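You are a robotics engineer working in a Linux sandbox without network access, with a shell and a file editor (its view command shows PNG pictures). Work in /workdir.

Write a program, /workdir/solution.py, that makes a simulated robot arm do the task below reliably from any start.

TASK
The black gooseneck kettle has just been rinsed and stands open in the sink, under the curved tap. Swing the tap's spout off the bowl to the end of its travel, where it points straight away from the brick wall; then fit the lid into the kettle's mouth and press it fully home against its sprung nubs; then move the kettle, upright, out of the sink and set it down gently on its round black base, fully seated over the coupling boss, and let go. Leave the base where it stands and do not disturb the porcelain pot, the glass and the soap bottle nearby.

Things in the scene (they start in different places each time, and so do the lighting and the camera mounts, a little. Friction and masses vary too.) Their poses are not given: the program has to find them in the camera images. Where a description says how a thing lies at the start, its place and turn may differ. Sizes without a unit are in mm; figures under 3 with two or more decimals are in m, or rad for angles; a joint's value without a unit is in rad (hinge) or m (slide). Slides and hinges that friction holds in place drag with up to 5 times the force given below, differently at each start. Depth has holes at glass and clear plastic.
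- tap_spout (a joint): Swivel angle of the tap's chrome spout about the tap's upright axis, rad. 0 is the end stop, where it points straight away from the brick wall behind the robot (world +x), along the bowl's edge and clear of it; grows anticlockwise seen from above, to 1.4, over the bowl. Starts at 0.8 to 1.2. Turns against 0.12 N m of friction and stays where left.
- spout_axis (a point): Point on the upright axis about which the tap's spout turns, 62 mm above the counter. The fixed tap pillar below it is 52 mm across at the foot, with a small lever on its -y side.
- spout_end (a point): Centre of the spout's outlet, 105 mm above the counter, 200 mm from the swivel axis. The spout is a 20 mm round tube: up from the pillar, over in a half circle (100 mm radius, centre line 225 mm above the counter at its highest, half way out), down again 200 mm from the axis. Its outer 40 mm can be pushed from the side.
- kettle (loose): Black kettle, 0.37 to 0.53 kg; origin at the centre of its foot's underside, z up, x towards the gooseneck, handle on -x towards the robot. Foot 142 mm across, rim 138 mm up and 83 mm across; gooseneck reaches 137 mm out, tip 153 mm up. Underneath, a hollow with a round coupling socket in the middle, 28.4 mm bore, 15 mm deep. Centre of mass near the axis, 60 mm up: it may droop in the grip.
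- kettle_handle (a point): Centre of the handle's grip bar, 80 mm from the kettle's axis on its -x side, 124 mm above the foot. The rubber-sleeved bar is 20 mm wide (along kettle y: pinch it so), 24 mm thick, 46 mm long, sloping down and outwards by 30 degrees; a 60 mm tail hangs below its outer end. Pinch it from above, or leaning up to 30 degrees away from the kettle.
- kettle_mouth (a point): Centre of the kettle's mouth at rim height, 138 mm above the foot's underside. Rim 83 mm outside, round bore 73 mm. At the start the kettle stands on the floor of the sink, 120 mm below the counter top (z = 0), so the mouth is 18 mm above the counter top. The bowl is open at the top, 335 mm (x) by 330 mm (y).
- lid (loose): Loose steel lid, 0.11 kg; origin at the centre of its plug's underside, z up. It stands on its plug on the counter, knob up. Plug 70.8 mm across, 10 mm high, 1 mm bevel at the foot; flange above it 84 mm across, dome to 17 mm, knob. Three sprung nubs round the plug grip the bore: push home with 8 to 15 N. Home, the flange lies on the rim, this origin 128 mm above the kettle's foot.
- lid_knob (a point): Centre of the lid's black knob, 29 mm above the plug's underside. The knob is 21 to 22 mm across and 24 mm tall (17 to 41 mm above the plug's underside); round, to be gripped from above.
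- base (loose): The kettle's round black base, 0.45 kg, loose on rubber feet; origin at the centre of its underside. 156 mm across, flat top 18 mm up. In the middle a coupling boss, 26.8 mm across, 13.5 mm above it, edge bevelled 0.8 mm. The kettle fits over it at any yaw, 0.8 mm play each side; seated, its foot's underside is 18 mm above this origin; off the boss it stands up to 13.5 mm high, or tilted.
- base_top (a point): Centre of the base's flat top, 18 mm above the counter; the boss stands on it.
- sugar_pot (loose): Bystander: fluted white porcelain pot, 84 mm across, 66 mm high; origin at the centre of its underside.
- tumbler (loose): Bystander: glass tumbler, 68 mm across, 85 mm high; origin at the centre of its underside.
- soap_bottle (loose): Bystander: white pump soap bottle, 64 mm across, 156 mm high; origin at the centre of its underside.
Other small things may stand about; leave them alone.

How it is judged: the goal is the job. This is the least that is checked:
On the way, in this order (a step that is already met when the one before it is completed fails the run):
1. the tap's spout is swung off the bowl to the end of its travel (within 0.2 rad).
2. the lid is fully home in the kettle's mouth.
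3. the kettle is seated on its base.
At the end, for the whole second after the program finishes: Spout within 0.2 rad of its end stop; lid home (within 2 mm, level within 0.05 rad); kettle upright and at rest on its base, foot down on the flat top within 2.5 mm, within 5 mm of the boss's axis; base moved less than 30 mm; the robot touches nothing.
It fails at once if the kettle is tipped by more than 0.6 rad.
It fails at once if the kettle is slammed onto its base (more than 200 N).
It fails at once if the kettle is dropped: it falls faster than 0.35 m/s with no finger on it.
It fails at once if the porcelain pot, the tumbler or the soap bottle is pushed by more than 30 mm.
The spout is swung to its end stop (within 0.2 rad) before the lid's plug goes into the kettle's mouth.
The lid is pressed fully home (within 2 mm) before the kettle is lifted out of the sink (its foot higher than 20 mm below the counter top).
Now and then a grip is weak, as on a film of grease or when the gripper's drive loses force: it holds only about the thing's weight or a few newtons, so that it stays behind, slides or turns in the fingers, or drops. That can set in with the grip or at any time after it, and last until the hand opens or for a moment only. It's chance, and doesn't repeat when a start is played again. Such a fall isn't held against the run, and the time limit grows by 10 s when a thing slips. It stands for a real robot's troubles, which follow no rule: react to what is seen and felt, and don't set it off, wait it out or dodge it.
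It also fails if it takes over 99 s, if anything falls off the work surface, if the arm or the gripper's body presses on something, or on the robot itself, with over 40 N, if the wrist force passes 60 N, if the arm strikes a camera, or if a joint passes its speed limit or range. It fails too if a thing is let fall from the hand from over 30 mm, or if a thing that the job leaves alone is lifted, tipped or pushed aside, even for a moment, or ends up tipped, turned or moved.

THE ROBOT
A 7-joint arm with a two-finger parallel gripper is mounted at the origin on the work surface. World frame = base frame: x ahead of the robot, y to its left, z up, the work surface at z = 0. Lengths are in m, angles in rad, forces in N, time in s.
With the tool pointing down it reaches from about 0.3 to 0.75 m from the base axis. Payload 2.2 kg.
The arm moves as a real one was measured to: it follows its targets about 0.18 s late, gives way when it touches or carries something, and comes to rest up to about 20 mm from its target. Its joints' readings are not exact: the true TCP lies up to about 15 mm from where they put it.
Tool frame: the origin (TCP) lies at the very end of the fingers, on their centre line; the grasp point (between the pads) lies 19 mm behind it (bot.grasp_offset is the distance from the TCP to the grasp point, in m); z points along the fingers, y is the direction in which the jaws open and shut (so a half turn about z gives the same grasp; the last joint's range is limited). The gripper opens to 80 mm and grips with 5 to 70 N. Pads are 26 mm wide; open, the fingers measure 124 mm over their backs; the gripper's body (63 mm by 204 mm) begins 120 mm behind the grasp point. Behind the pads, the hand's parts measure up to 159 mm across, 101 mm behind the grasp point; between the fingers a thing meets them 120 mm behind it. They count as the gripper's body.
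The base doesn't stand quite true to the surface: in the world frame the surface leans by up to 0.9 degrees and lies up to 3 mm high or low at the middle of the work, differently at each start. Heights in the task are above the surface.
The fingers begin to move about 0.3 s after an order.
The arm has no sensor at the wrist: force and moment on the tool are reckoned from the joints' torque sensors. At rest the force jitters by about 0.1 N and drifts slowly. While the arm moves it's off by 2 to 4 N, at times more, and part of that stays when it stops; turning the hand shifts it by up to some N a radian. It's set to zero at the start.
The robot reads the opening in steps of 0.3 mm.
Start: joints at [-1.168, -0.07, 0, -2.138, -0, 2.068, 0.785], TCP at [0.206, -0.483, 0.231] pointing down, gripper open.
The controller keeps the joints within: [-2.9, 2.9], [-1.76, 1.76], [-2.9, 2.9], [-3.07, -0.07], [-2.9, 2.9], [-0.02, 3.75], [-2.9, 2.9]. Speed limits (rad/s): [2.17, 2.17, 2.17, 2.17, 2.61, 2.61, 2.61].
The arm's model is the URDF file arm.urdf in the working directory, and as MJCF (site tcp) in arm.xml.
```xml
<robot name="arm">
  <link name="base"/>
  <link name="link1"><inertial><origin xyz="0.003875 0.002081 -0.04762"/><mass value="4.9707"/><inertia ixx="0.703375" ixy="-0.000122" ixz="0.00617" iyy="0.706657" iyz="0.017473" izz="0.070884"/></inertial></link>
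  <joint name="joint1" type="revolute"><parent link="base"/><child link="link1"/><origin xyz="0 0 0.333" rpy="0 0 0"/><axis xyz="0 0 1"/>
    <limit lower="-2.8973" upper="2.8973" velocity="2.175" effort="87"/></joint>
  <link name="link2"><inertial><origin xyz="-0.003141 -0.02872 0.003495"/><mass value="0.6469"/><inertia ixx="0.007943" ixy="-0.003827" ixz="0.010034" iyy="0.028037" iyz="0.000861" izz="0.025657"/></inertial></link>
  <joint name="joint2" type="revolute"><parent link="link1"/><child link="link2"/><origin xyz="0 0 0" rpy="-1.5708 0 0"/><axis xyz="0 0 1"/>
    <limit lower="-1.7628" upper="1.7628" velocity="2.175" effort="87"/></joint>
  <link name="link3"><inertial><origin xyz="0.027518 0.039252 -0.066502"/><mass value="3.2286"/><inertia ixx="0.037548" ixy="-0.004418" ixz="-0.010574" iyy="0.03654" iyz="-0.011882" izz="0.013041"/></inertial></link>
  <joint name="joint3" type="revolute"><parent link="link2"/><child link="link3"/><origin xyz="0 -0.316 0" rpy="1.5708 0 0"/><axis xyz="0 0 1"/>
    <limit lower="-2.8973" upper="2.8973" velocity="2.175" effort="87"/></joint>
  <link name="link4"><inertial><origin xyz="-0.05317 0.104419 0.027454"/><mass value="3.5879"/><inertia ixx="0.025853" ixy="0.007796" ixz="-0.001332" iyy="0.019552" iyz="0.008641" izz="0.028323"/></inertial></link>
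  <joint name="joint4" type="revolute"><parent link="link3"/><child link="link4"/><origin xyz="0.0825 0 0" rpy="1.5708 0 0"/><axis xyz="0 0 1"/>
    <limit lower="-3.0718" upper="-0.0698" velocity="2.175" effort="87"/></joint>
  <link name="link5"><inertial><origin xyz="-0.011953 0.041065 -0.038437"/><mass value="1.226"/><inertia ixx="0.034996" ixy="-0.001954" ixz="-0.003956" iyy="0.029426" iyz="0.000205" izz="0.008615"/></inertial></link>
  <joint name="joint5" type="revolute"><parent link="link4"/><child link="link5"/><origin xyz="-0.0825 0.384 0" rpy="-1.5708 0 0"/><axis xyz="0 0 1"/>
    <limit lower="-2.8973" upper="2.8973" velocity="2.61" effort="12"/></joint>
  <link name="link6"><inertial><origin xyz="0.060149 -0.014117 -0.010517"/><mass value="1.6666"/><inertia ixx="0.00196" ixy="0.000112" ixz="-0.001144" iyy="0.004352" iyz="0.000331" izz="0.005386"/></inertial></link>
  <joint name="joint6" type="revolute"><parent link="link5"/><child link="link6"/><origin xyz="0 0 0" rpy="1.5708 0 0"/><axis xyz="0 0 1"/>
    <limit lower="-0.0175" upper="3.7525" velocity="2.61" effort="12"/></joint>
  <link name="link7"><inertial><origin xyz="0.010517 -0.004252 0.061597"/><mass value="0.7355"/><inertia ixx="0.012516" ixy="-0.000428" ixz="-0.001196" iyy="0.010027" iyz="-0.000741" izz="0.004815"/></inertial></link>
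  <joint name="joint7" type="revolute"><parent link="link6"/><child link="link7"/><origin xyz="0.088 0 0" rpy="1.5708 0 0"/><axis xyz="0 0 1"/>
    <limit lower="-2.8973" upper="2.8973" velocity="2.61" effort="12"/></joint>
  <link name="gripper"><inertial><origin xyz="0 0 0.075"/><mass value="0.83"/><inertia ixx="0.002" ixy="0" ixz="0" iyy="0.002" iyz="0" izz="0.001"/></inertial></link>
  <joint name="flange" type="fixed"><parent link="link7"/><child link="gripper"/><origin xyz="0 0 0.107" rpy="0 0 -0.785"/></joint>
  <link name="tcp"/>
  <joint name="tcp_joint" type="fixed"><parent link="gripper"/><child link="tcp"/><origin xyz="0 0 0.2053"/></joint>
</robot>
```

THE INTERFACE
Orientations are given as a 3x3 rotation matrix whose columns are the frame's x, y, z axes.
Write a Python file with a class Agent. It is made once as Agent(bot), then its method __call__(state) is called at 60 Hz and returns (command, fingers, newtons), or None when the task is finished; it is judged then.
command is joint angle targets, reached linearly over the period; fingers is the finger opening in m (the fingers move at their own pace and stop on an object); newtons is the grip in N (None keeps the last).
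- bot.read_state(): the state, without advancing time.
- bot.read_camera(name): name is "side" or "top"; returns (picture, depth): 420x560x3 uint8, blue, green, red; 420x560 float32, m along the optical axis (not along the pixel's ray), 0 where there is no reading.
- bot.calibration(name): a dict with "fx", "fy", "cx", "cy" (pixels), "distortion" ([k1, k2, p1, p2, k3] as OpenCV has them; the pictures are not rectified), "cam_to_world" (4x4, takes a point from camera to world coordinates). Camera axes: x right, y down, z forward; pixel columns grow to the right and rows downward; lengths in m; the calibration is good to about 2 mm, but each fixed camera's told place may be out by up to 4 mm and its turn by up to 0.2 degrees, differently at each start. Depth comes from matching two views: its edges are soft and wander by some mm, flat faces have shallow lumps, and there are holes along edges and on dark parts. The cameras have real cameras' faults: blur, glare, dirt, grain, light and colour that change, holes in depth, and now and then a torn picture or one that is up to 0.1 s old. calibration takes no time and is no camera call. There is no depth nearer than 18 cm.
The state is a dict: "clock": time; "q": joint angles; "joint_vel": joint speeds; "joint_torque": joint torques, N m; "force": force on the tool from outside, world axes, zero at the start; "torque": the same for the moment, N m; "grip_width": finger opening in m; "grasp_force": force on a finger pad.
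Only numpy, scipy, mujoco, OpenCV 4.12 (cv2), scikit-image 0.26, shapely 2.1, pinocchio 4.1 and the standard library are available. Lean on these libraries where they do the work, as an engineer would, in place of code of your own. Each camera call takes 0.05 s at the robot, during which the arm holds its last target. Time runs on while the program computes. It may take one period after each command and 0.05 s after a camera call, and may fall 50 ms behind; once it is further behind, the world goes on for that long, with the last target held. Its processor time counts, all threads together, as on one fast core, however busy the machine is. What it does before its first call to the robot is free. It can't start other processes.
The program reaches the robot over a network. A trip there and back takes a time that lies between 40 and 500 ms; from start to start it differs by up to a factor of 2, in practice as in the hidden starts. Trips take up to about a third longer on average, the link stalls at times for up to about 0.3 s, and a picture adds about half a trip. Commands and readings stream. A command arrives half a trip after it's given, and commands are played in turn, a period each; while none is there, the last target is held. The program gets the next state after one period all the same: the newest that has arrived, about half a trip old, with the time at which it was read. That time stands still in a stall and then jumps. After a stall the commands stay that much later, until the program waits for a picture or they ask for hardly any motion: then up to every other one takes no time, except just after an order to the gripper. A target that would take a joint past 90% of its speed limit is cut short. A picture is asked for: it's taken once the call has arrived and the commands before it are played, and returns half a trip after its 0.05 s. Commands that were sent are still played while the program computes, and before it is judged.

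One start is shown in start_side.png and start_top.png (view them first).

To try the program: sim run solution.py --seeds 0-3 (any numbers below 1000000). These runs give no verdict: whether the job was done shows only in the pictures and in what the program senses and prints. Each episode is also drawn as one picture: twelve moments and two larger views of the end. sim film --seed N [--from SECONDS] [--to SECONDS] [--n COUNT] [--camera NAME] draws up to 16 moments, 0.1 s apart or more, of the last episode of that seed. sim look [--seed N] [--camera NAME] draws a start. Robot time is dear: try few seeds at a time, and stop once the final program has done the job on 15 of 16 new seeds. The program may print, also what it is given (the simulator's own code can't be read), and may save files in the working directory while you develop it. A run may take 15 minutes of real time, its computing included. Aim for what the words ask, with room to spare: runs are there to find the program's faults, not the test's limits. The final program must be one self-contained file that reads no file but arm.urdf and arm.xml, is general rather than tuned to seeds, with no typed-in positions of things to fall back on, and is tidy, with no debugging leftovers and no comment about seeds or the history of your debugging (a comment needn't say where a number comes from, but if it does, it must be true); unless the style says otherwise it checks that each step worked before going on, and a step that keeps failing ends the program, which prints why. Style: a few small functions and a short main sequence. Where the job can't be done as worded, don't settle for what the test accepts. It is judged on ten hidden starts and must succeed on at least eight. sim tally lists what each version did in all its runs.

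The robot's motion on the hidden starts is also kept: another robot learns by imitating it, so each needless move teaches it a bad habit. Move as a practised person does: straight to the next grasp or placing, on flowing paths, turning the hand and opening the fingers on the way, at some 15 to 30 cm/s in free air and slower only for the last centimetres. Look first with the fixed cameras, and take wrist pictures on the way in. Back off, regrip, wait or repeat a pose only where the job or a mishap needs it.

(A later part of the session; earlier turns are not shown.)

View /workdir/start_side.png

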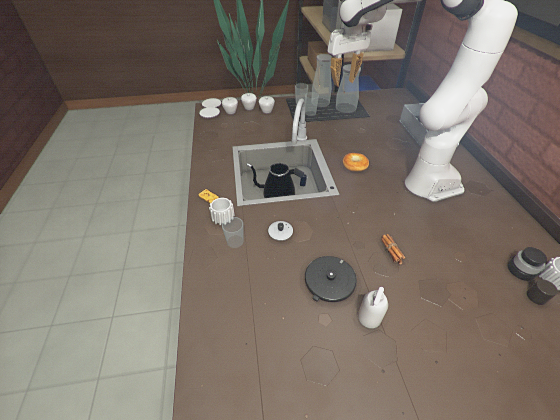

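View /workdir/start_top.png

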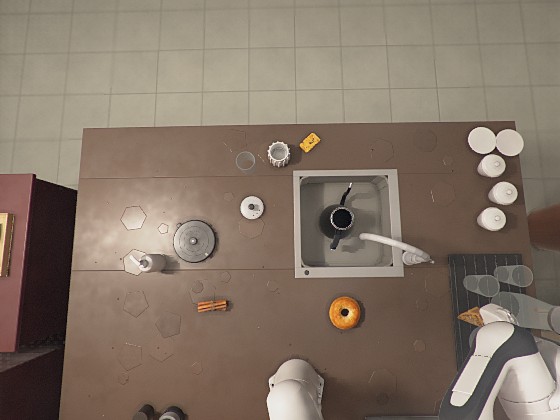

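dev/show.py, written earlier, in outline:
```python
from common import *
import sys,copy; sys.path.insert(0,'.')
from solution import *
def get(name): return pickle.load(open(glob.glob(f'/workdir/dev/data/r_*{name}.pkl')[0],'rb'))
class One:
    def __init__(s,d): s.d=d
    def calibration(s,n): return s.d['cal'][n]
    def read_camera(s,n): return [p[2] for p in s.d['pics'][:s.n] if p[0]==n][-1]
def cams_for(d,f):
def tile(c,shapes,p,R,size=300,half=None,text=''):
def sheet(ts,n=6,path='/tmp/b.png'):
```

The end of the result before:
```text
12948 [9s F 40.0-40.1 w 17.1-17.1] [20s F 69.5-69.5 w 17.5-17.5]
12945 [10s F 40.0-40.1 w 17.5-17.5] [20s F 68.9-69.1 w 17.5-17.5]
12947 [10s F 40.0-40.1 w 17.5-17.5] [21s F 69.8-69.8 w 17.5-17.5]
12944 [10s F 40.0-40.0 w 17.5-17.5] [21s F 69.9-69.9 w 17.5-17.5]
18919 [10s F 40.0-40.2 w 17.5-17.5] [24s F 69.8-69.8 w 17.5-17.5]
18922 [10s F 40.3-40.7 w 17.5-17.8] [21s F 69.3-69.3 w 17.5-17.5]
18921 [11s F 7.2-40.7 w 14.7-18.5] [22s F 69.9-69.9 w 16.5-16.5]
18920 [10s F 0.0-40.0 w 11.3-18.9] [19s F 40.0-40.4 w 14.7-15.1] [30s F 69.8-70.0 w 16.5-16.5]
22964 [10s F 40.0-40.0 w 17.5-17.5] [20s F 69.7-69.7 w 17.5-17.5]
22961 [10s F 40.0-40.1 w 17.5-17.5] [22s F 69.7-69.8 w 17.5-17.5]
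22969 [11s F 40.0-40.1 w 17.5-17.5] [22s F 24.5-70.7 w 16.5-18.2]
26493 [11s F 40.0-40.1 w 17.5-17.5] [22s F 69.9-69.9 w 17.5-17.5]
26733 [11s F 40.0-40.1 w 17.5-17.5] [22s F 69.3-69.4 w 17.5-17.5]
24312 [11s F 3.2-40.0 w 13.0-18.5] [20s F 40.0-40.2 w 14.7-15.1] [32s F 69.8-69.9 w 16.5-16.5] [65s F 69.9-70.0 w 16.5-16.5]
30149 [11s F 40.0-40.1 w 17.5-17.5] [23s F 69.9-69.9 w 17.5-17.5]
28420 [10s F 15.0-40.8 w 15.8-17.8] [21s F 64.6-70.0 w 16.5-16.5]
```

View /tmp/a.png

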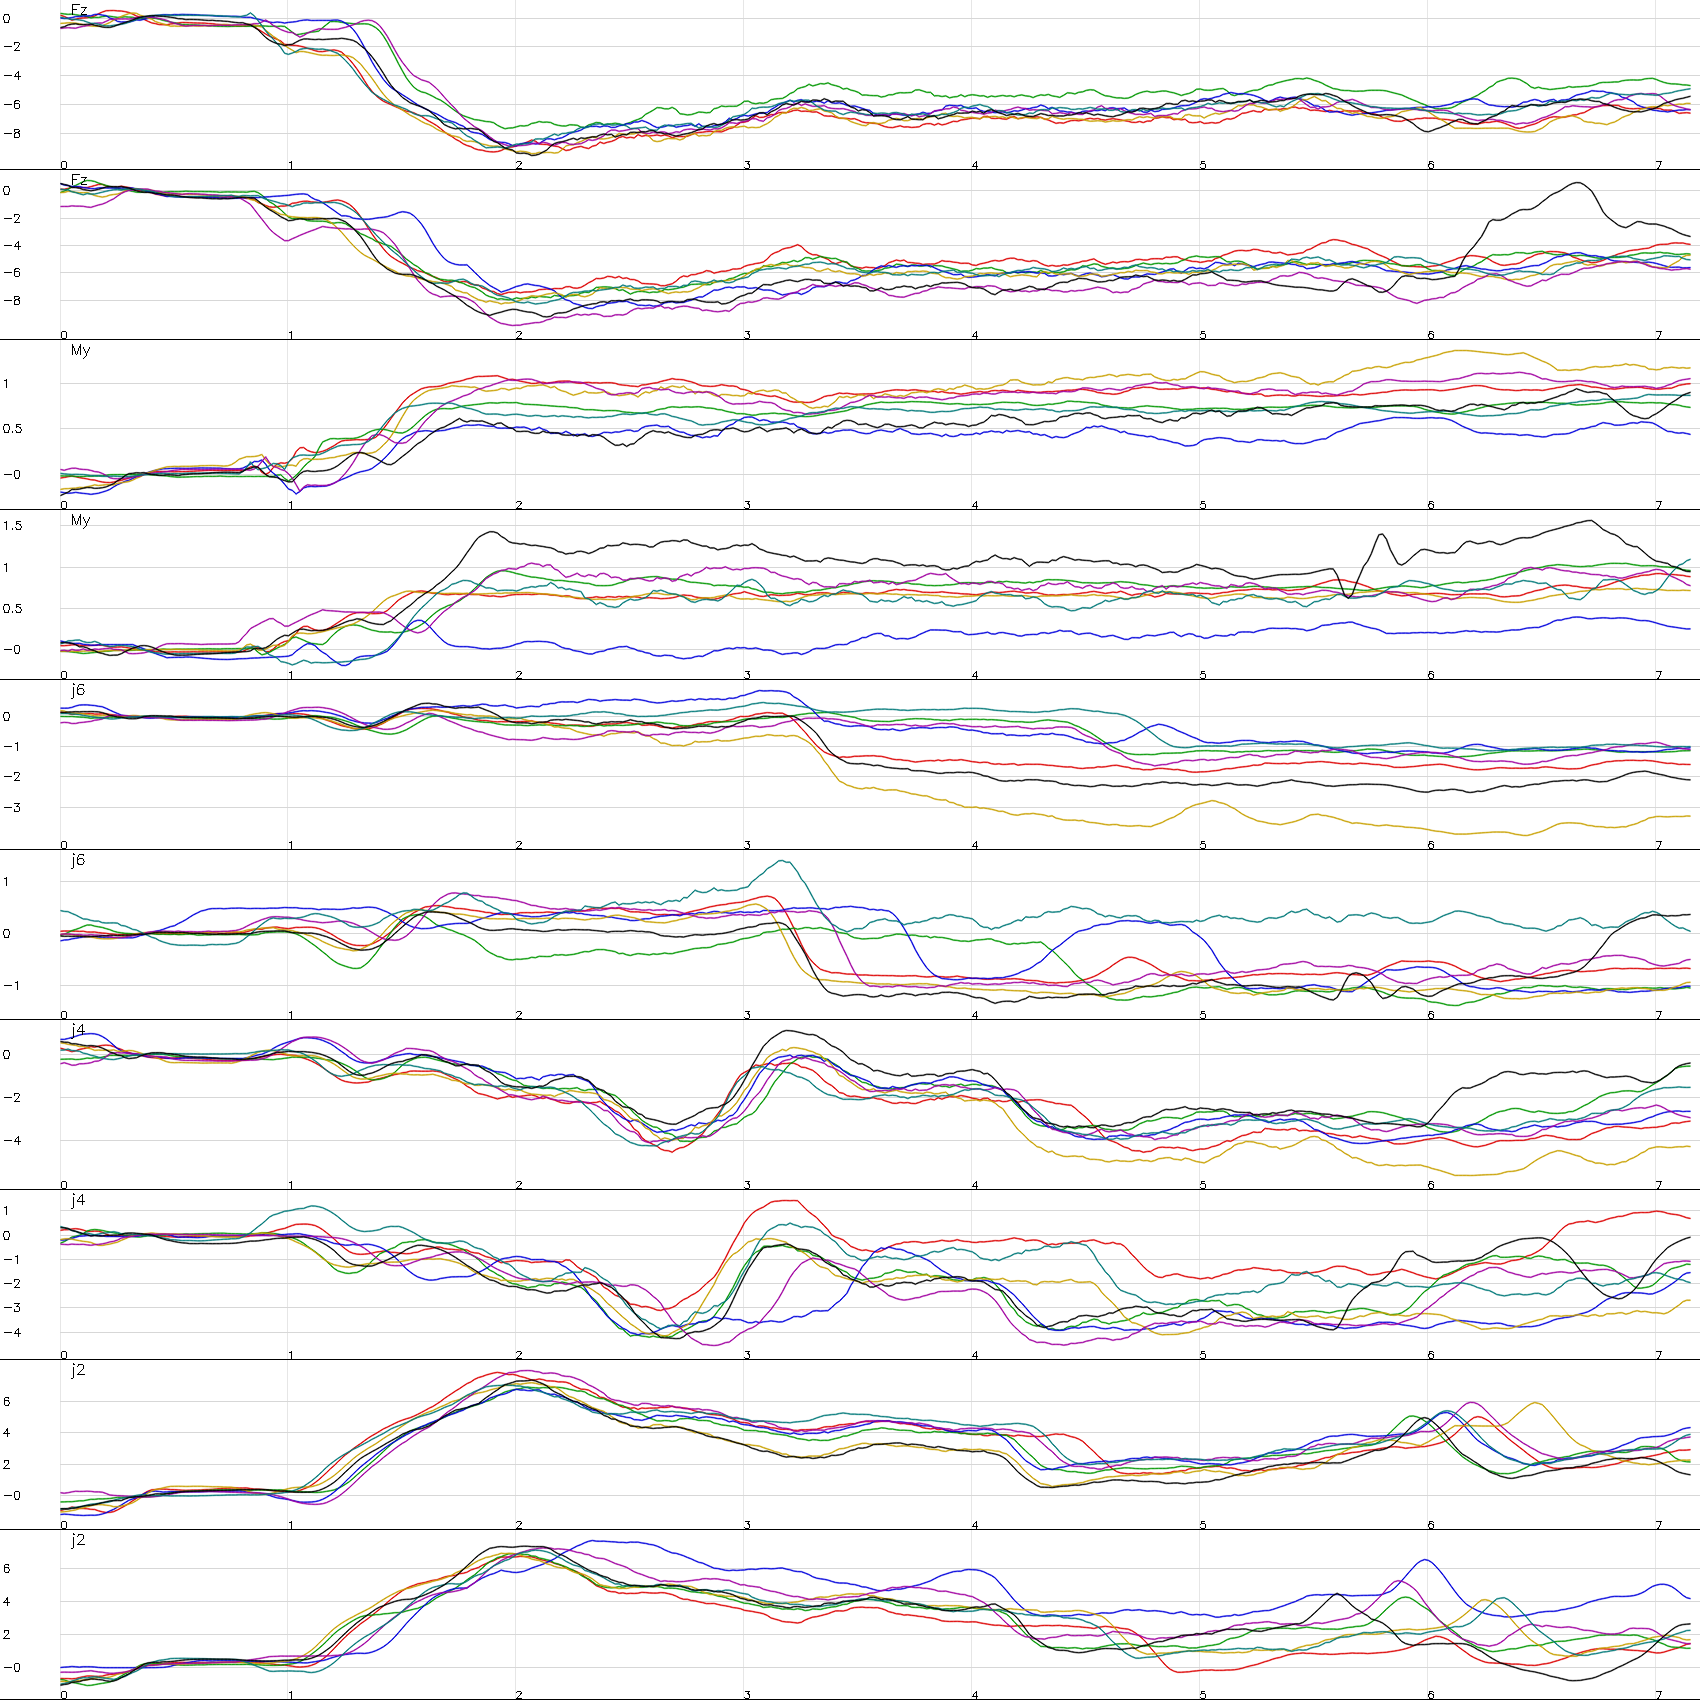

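```bash
cd /workdir; cat > dev/ev.py <<'E'
from show import *
for n in sys.argv[1:]:
    d=get(n); t,P,G,RR,F,M,W=traces(d); c=np.array([l[2][1:] for l in d['log']])
    firm=False; last=-99
    for i in range(len(t)):
        if c[i,0]>0: firm=False
        elif W[i,1]>.97*c[i,1] and W[i,0]>10: firm=True
        if firm and W[i,1]<.95*c[i,1] and i>last+90:
            last=i; k=np.arange(i-2,min(i+46,len(t)),2); print(n,'t',round(t[i],2),'grip',c[i,1],'p',P[i]); print('  F',W[k,1].round(0).astype(int).tolist()); print('  w',W[k,0].round(1).tolist()); print('  z',(1e3*P[k,2]).round(0).astype(int).tolist())
E
python dev/ev.py 18921 18920 22969 24312 28420
```

```text
18921 t 12.24 grip 40.0 p [0.5072 0.0803 0.0623]
  F [40, 30, 10, 8, 41, 40, 40, 40, 40, 40, 40, 40, 40, 40, 40, 40, 40, 40, 40, 40, 40, 40, 40, 40]
  w [17.5, 16.1, 18.2, 18.5, 15.4, 14.7, 14.7, 14.7, 14.7, 14.7, 14.7, 14.7, 14.7, 14.7, 14.7, 14.7, 14.7, 14.7, 14.7, 14.7, 14.7, 14.7, 14.7, 14.7]
  z [59, 62, 66, 69, 72, 74, 76, 78, 79, 79, 79, 79, 79, 79, 78, 77, 77, 76, 75, 75, 74, 74, 73, 73]
18920 t 10.92 grip 40.0 p [0.4678 0.1392 0.0238]
  F [40, 22, 8, 6, 5, 5, 5, 5, 5, 5, 5, 5, 5, 5, 5, 0, 0, 0, 0, 0, 0, 0, 0, 0]
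  w [17.5, 16.1, 18.2, 18.9, 18.9, 18.9, 18.9, 18.9, 18.9, 18.9, 18.5, 18.5, 18.2, 17.8, 16.8, 11.3, 5.5, 2.7, 1.4, 0.7, 0.3, 0.3, 0.3, 0.3]
  z [24, 24, 24, 24, 24, 24, 24, 25, 26, 27, 28, 30, 32, 34, 37, 40, 44, 48, 52, 56, 60, 64, 67, 70]
22969 t 23.35 grip 70.0 p [ 0.4461 -0.2139 -0.0159]
  F [69, 42, 28, 25, 25, 25, 24, 24, 24, 24, 24, 24, 24, 24, 71, 70, 70, 70, 70, 70, 70, 70, 70, 70]
  w [17.5, 17.5, 18.2, 18.2, 18.2, 18.2, 18.2, 18.2, 18.2, 18.2, 18.2, 18.2, 18.2, 18.2, 16.8, 16.5, 16.5, 16.5, 16.5, 16.5, 16.5, 16.5, 16.5, 16.5]
  z [-16, -16, -16, -16, -16, -16, -16, -15, -15, -15, -14, -13, -12, -11, -10, -9, -8, -8, -7, -7, -6, -6, -5, -4]
24312 t 11.85 grip 40.0 p [0.3559 0.2378 0.0234]
  F [40, 22, 9, 7, 7, 7, 7, 7, 7, 7, 7, 7, 7, 7, 7, 0, 0, 0, 0, 0, 0, 0, 0, 0]
  w [17.2, 16.1, 17.8, 18.2, 18.5, 18.5, 18.5, 18.5, 18.2, 18.2, 18.2, 17.8, 17.5, 17.2, 15.4, 9.6, 4.8, 2.4, 1.0, 0.7, 0.3, 0.3, 0.3, 0.3]
  z [23, 23, 23, 23, 23, 24, 24, 25, 26, 27, 28, 29, 31, 33, 36, 39, 43, 47, 51, 55, 59, 63, 66, 68]
28420 t 14.0 grip 40.0 p [ 0.5326 -0.1619  0.0561]
  F [40, 24, 17, 15, 15, 15, 15, 15, 15, 15, 15, 15, 15, 15, 15, 15, 15, 15, 15, 15, 15, 15, 15, 15]
  w [17.5, 16.5, 17.5, 17.5, 17.8, 17.8, 17.8, 17.8, 17.8, 17.8, 17.8, 17.8, 17.8, 17.8, 17.8, 17.8, 17.8, 17.8, 17.8, 17.8, 17.8, 17.8, 17.8, 17.8]
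  z [56, 56, 56, 57, 57, 58, 58, 58, 59, 59, 59, 59, 59, 59, 59, 59, 58, 58, 57, 57, 56, 55, 54, 53]
28420 t 15.52 grip 40.0 p [ 0.5429 -0.188   0.0388]
  F [15, 15, 15, 15, 15, 15, 15, 15, 15, 15, 15, 15, 15, 40, 40, 40, 40, 40, 40, 40, 40, 40, 40, 40]
  w [17.8, 17.8, 17.8, 17.8, 17.8, 17.8, 17.8, 17.8, 17.8, 17.8, 17.8, 17.8, 17.8, 15.8, 15.8, 15.8, 15.8, 15.8, 15.8, 15.8, 15.8, 15.8, 15.8, 15.8]
  z [39, 39, 38, 38, 38, 37, 37, 37, 37, 37, 37, 36, 35, 35, 34, 34, 34, 34, 33, 33, 33, 32, 31, 30]
28420 t 26.53 grip 70.0 p [0.4341 0.1876 0.156 ]
  F [70, 66, 70, 70, 70, 70, 70, 70, 70, 70, 70, 70, 70, 70, 70, 70, 70, 70, 70, 70, 70, 70, 70, 70]
  w [16.5, 16.5, 16.5, 16.5, 16.5, 16.5, 16.5, 16.5, 16.5, 16.5, 16.5, 16.5, 16.5, 16.5, 16.5, 16.5, 16.5, 16.5, 16.5, 16.5, 16.5, 16.5, 16.5, 16.5]
  z [155, 156, 158, 158, 157, 156, 156, 156, 156, 156, 155, 154, 154, 153, 152, 151, 149, 148, 148, 148, 147, 147, 147, 147]
```

```bash
cd /workdir; cat > dev/v17.py <<'E'
from show import *
class Seq:
    def __init__(s,d): s.d=d; s.i=0
    def calibration(s,n): return s.d['cal'][n]
    def read_camera(s,n): s.i+=1; assert s.d['pics'][s.i-1][0]==n; return s.d['pics'][s.i-1][2]
out=[]
for f in sorted(glob.glob('dev/data/r_*'))[2:]:
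    d=pickle.load(open(f,'rb')); s=Scene(Seq(d)); s.survey(); s.side.origin=s.side_origin; home=s.kettle[0]+LID_HOME*UP
    B=Shape([BORE.parts[0]+PLUG*UP],'dark'); o=[]
    V=[[fit_outline([c],sh,home,UPRIGHT,[.007,.007,0]).p for c in s.cameras] for sh in([B],[B,BODY],[BODY])]
    ff=[x for x in d['fits'] if x['t']>1 and x['shapes'][0][1]=='blue' and abs(x['p'][2]-.008)<1e-4][0]; cs=cams_for(d,ff); cs[1].origin=s.side_origin
    L=[fit_outline([c],[LID],home,UPRIGHT,[.007,.007,0]).p for c in cs]
    o=[1e3*((v[0]-v[1])-(L[0]-L[1]))[:2] for v in V]+[1e3*(v[0]-L[0])[:2] for v in V]+[1e3*((s.landmarks[0][0]-s.landmarks[0][1])-(L[0]-L[1]))[:2]]
    out.append(np.ravel(o)); print(f[-9:-4],np.round(out[-1],1))
print(np.mean(out,0).round(2)); print(np.std(out,0).round(2))
E
python dev/v17.py
```

```text
12948 [ 0.7  1.5  0.1  1.5 -0.4  1.6 -0.3 -0.1 -0.5 -0.  -0.9  0.2  0.2  1.9]
12945 [ 0.8  2.4  0.8  3.4  0.6  6.2  0.5 -0.2  0.3  0.   0.   1.7  0.3  2.5]
12947 [-1.1 -0.  -0.   0.1  1.1  0.8  0.2 -0.1  0.4  0.   1.3  0.4  0.7 -0.4]
12944 [ 0.1  0.6 -0.2  0.5 -0.3  0.5  0.1 -0.1  0.1 -0.3  0.1 -0.8  1.3  2.1]
18919 [ 0.5  0.3  0.5  0.3 -0.1  0.4  0.7  0.6  0.4  0.8 -0.3  0.8  0.7  1.3]
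18922 [ 0.5 -0.   0.  -0.2 -0.3 -0.5  0.5 -0.1  0.5 -0.1  0.5 -0.1  0.2  2.3]
18921 [-0.4  2.   0.2  1.5  0.3  2.3  0.2 -0.1  0.1 -0.2 -0.1 -0.4 -0.1  1.9]
18920 [ 0.   3.  -0.5  2.6 -0.6  2.8 -0.  -0.6 -0.1 -0.4  0.1  0.3  1.5  2.2]
22964 [-0.1  0.1 -0.7  1.  -0.4  2.3  0.2 -0.   0.3  0.2  0.7  0.8  0.1  0.6]
22961 [-0.3  0.9 -0.1  1.5 -0.1  3.9 -0.4 -0.3 -0.6 -0.1 -0.8  1.5  1.7  2.1]
22969 [ 0.6 -0.4 -0.1 -0.4 -0.8 -0.4  0.1 -0.2 -0.4  0.1 -1.1  0.2  1.1  1.3]
26493 [-0.   1.6  0.2  1.7  0.4  2.6  0.2 -0.3  0.3  0.2  0.5  1.4  0.6  1.9]
26733 [ 0.3 -0.7  0.4 -0.5 -0.3 -0.7  0.4  0.1  0.2  0.2 -1.   0.6  0.2 -2.3]
24312 [-0.6 -2.  -0.3 -3.5 -0.5 -2.3 -0.2 -0.5 -0.4 -0.2 -0.7  1.8  2.1 -1. ]
30149 [ 0.6 -2.5 -0.2 -3.8 -0.1 -2.7  0.2 -0.2 -0.   0.6  0.   1.8  1.9  1.9]
28420 [-0.7 -1.8 -0.1 -1.9  0.7 -1.8 -0.6 -0.7 -0.3 -0.6  0.3 -0.5 -0.8  1.2]
[ 0.06  0.3  -0.01  0.23 -0.03  0.93  0.11 -0.17  0.02  0.   -0.08  0.63  0.74  1.22]
[0.55 1.51 0.37 1.93 0.51 2.31 0.33 0.29 0.35 0.33 0.66 0.82 0.78 1.31]
```

```bash
cd /workdir; cat > dev/v18.py <<'E'
from show import *
for f in sorted(glob.glob('dev/data/r_*'))[2:]:
    d=pickle.load(open(f,'rb')); o=[]
    for n,box in(('side',(slice(90,330),slice(150,240))),('top',(slice(90,200),slice(420,540)))):
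        P=[(p[1]['clock'],cv2.GaussianBlur(p[2][0].astype('f4').mean(2),(0,0),1)[box].copy()) for p in d['pics'] if p[0]==n]; r=[]; last=-9
        for t,im in P[1:]:
            if t-last<1: continue
            last=t
            try: r.append(cv2.findTransformECC(P[0][1],im,np.eye(2,3,dtype='f4'),cv2.MOTION_TRANSLATION)[1][:,2])
            except cv2.error: r.append([np.nan]*2)
        o.append(np.round(np.array(r)[:6].T,2).tolist())
    print(f[-9:-4],'side',*[np.array(x) for x in o[0]],'top',*[np.array(x) for x in o[1]])
ts=[]
for n in ('12945','18920','30149','24312','28420','22964'):
    d=get(n); ff=[x for x in d['fits'] if x['t']>1 and x['shapes'][0][1]=='blue' and abs(x['p'][2]-.008)<1e-4][0]; ts.append(tile(cams_for(d,ff)[1],ff['shapes'],*ff['fit'][:2],text=n,half=18))
for n in ('12945','18920','30149','24312','28420','22964'):
    d=get(n); ff=d['fits'][3]; ts.append(tile(cams_for(d,ff)[0],ff['shapes'],*ff['fit'][:2],text=n,half=18))
sheet(ts)
E
python dev/v18.py
```

View /tmp/b.png

```text
12948 side [-0.   -0.01  0.01 -0.   -0.02 -0.02] [-0.01 -0.02  0.01 -0.01 -0.01 -0.  ] top [0.01 0.02 0.03 0.02 0.04 0.03] [ 0.01 -0.06 -0.05 -0.05 -0.06 -0.05]
12945 side [ 0.   -0.03 -0.01 -0.01 -0.01 -0.02] [-0.02 -0.   -0.01 -0.01 -0.02 -0.02] top [ 0.   -0.02 -0.01 -0.02  0.   -0.01] [-0.02 -0.09 -0.1  -0.09 -0.1  -0.05]
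12947 side [-0.05 -0.03 -0.05 -0.04 -0.04 -0.05] [-0.01 -0.   -0.03 -0.04  0.03  0.02] top [0.06 0.08 0.05 0.08 0.02 0.05] [ 0.02  0.   -0.    0.01 -0.03 -0.02]
12944 side [-0.01 -0.   -0.02 -0.01  0.02  0.  ] [ 0.   -0.04 -0.02 -0.03 -0.05 -0.05] top [-0.    0.07  0.07  0.08  0.07  0.07] [-0.   -0.05 -0.06 -0.07 -0.08 -0.08]
18919 side [ 0.01 -0.02 -0.03 -0.    0.01  0.  ] [ 0.03 -0.02 -0.    0.07  0.05  0.06] top [-0.    0.01  0.    0.01  0.03  0.01] [-0.   -0.06 -0.07 -0.04 -0.05 -0.05]
18922 side [ 0.01 -0.02 -0.    0.   -0.03 -0.01] [0.01 0.   0.01 0.01 0.02 0.03] top [-0.   -0.01 -0.02 -0.01 -0.03 -0.  ] [ 0.   -0.12 -0.09  0.   -0.01 -0.14]
18921 side [-0.02  0.02  0.01 -0.02 -0.    0.02] [ 0.14  0.   -0.02  0.12  0.08  0.  ] top [ 0.01  0.02 -0.02 -0.01 -0.    0.01] [-0.01  0.02 -0.02  0.01  0.01 -0.06]
18920 side [-0.01 -0.03 -0.02 -0.   -0.03 -0.01] [-0.02 -0.03 -0.03 -0.02 -0.01 -0.03] top [0.   0.03 0.05 0.04 0.04 0.06] [ 0.   -0.01 -0.01 -0.01 -0.01 -0.02]
22964 side [-0.05  0.03  0.03 -0.01 -0.01  0.02] [ 0.07  0.01  0.01 -0.    0.25  0.18] top [0.02 0.02 0.09 0.07 0.04 0.06] [ 0.   -0.06 -0.07 -0.09 -0.05 -0.06]
22961 side [-0.01 -0.02 -0.    0.02  0.01 -0.  ] [-0.03 -0.01 -0.05 -0.01 -0.03 -0.04] top [-0.01  0.01  0.    0.03  0.01  0.01] [ 0.01 -0.09 -0.1  -0.12 -0.11 -0.09]
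22969 side [-0.03 -0.27 -0.25 -0.21 -0.23 -0.13] [-0.55  1.1   0.98  0.58  0.93  0.51] top [ 0.26  0.14  1.05 -0.04 -0.45  0.2 ] [-0.3   0.06  3.97 -0.1  -2.02  0.53]
26493 side [ 0.   -0.01 -0.   -0.01 -0.02 -0.03] [ 0.01 -0.03  0.    0.   -0.01 -0.03] top [-0.02  0.06  0.08  0.1   0.09  0.12] [-0.   -0.06 -0.04 -0.04 -0.06 -0.08]
26733 side [ 0.02 -0.04  0.02 -0.02 -0.01 -0.05] [-0.03  0.04  0.03  0.03  0.01  0.02] top [ 0.01 -0.01  0.01  0.09  0.23  0.16] [ 0.02 -0.04 -0.06  0.07  0.14  0.06]
24312 side [ 0.18 -0.02  0.15  0.17 -0.08  0.08] [-0.57  0.06 -0.38 -0.56 -0.18 -0.36] top [-0.01  0.03  0.02  0.04  0.03  0.03] [ 0.01 -0.02 -0.01 -0.01 -0.02 -0.01]
30149 side [-0.    0.02 -0.01 -0.01  0.01  0.01] [ 0.   -0.01  0.02 -0.    0.01  0.01] top [ 0.   -0.   -0.01 -0.01 -0.   -0.  ] [-0.01 -0.01  0.   -0.02 -0.06 -0.05]
28420 side [-0.05 -0.03 -0.01 -0.01 -0.03 -0.01] [-0.03 -0.05 -0.06 -0.03 -0.01 -0.03] top [-0.    0.   -0.   -0.01 -0.03 -0.03] [-0.   -0.02 -0.01  0.   -0.01 -0.01]
```

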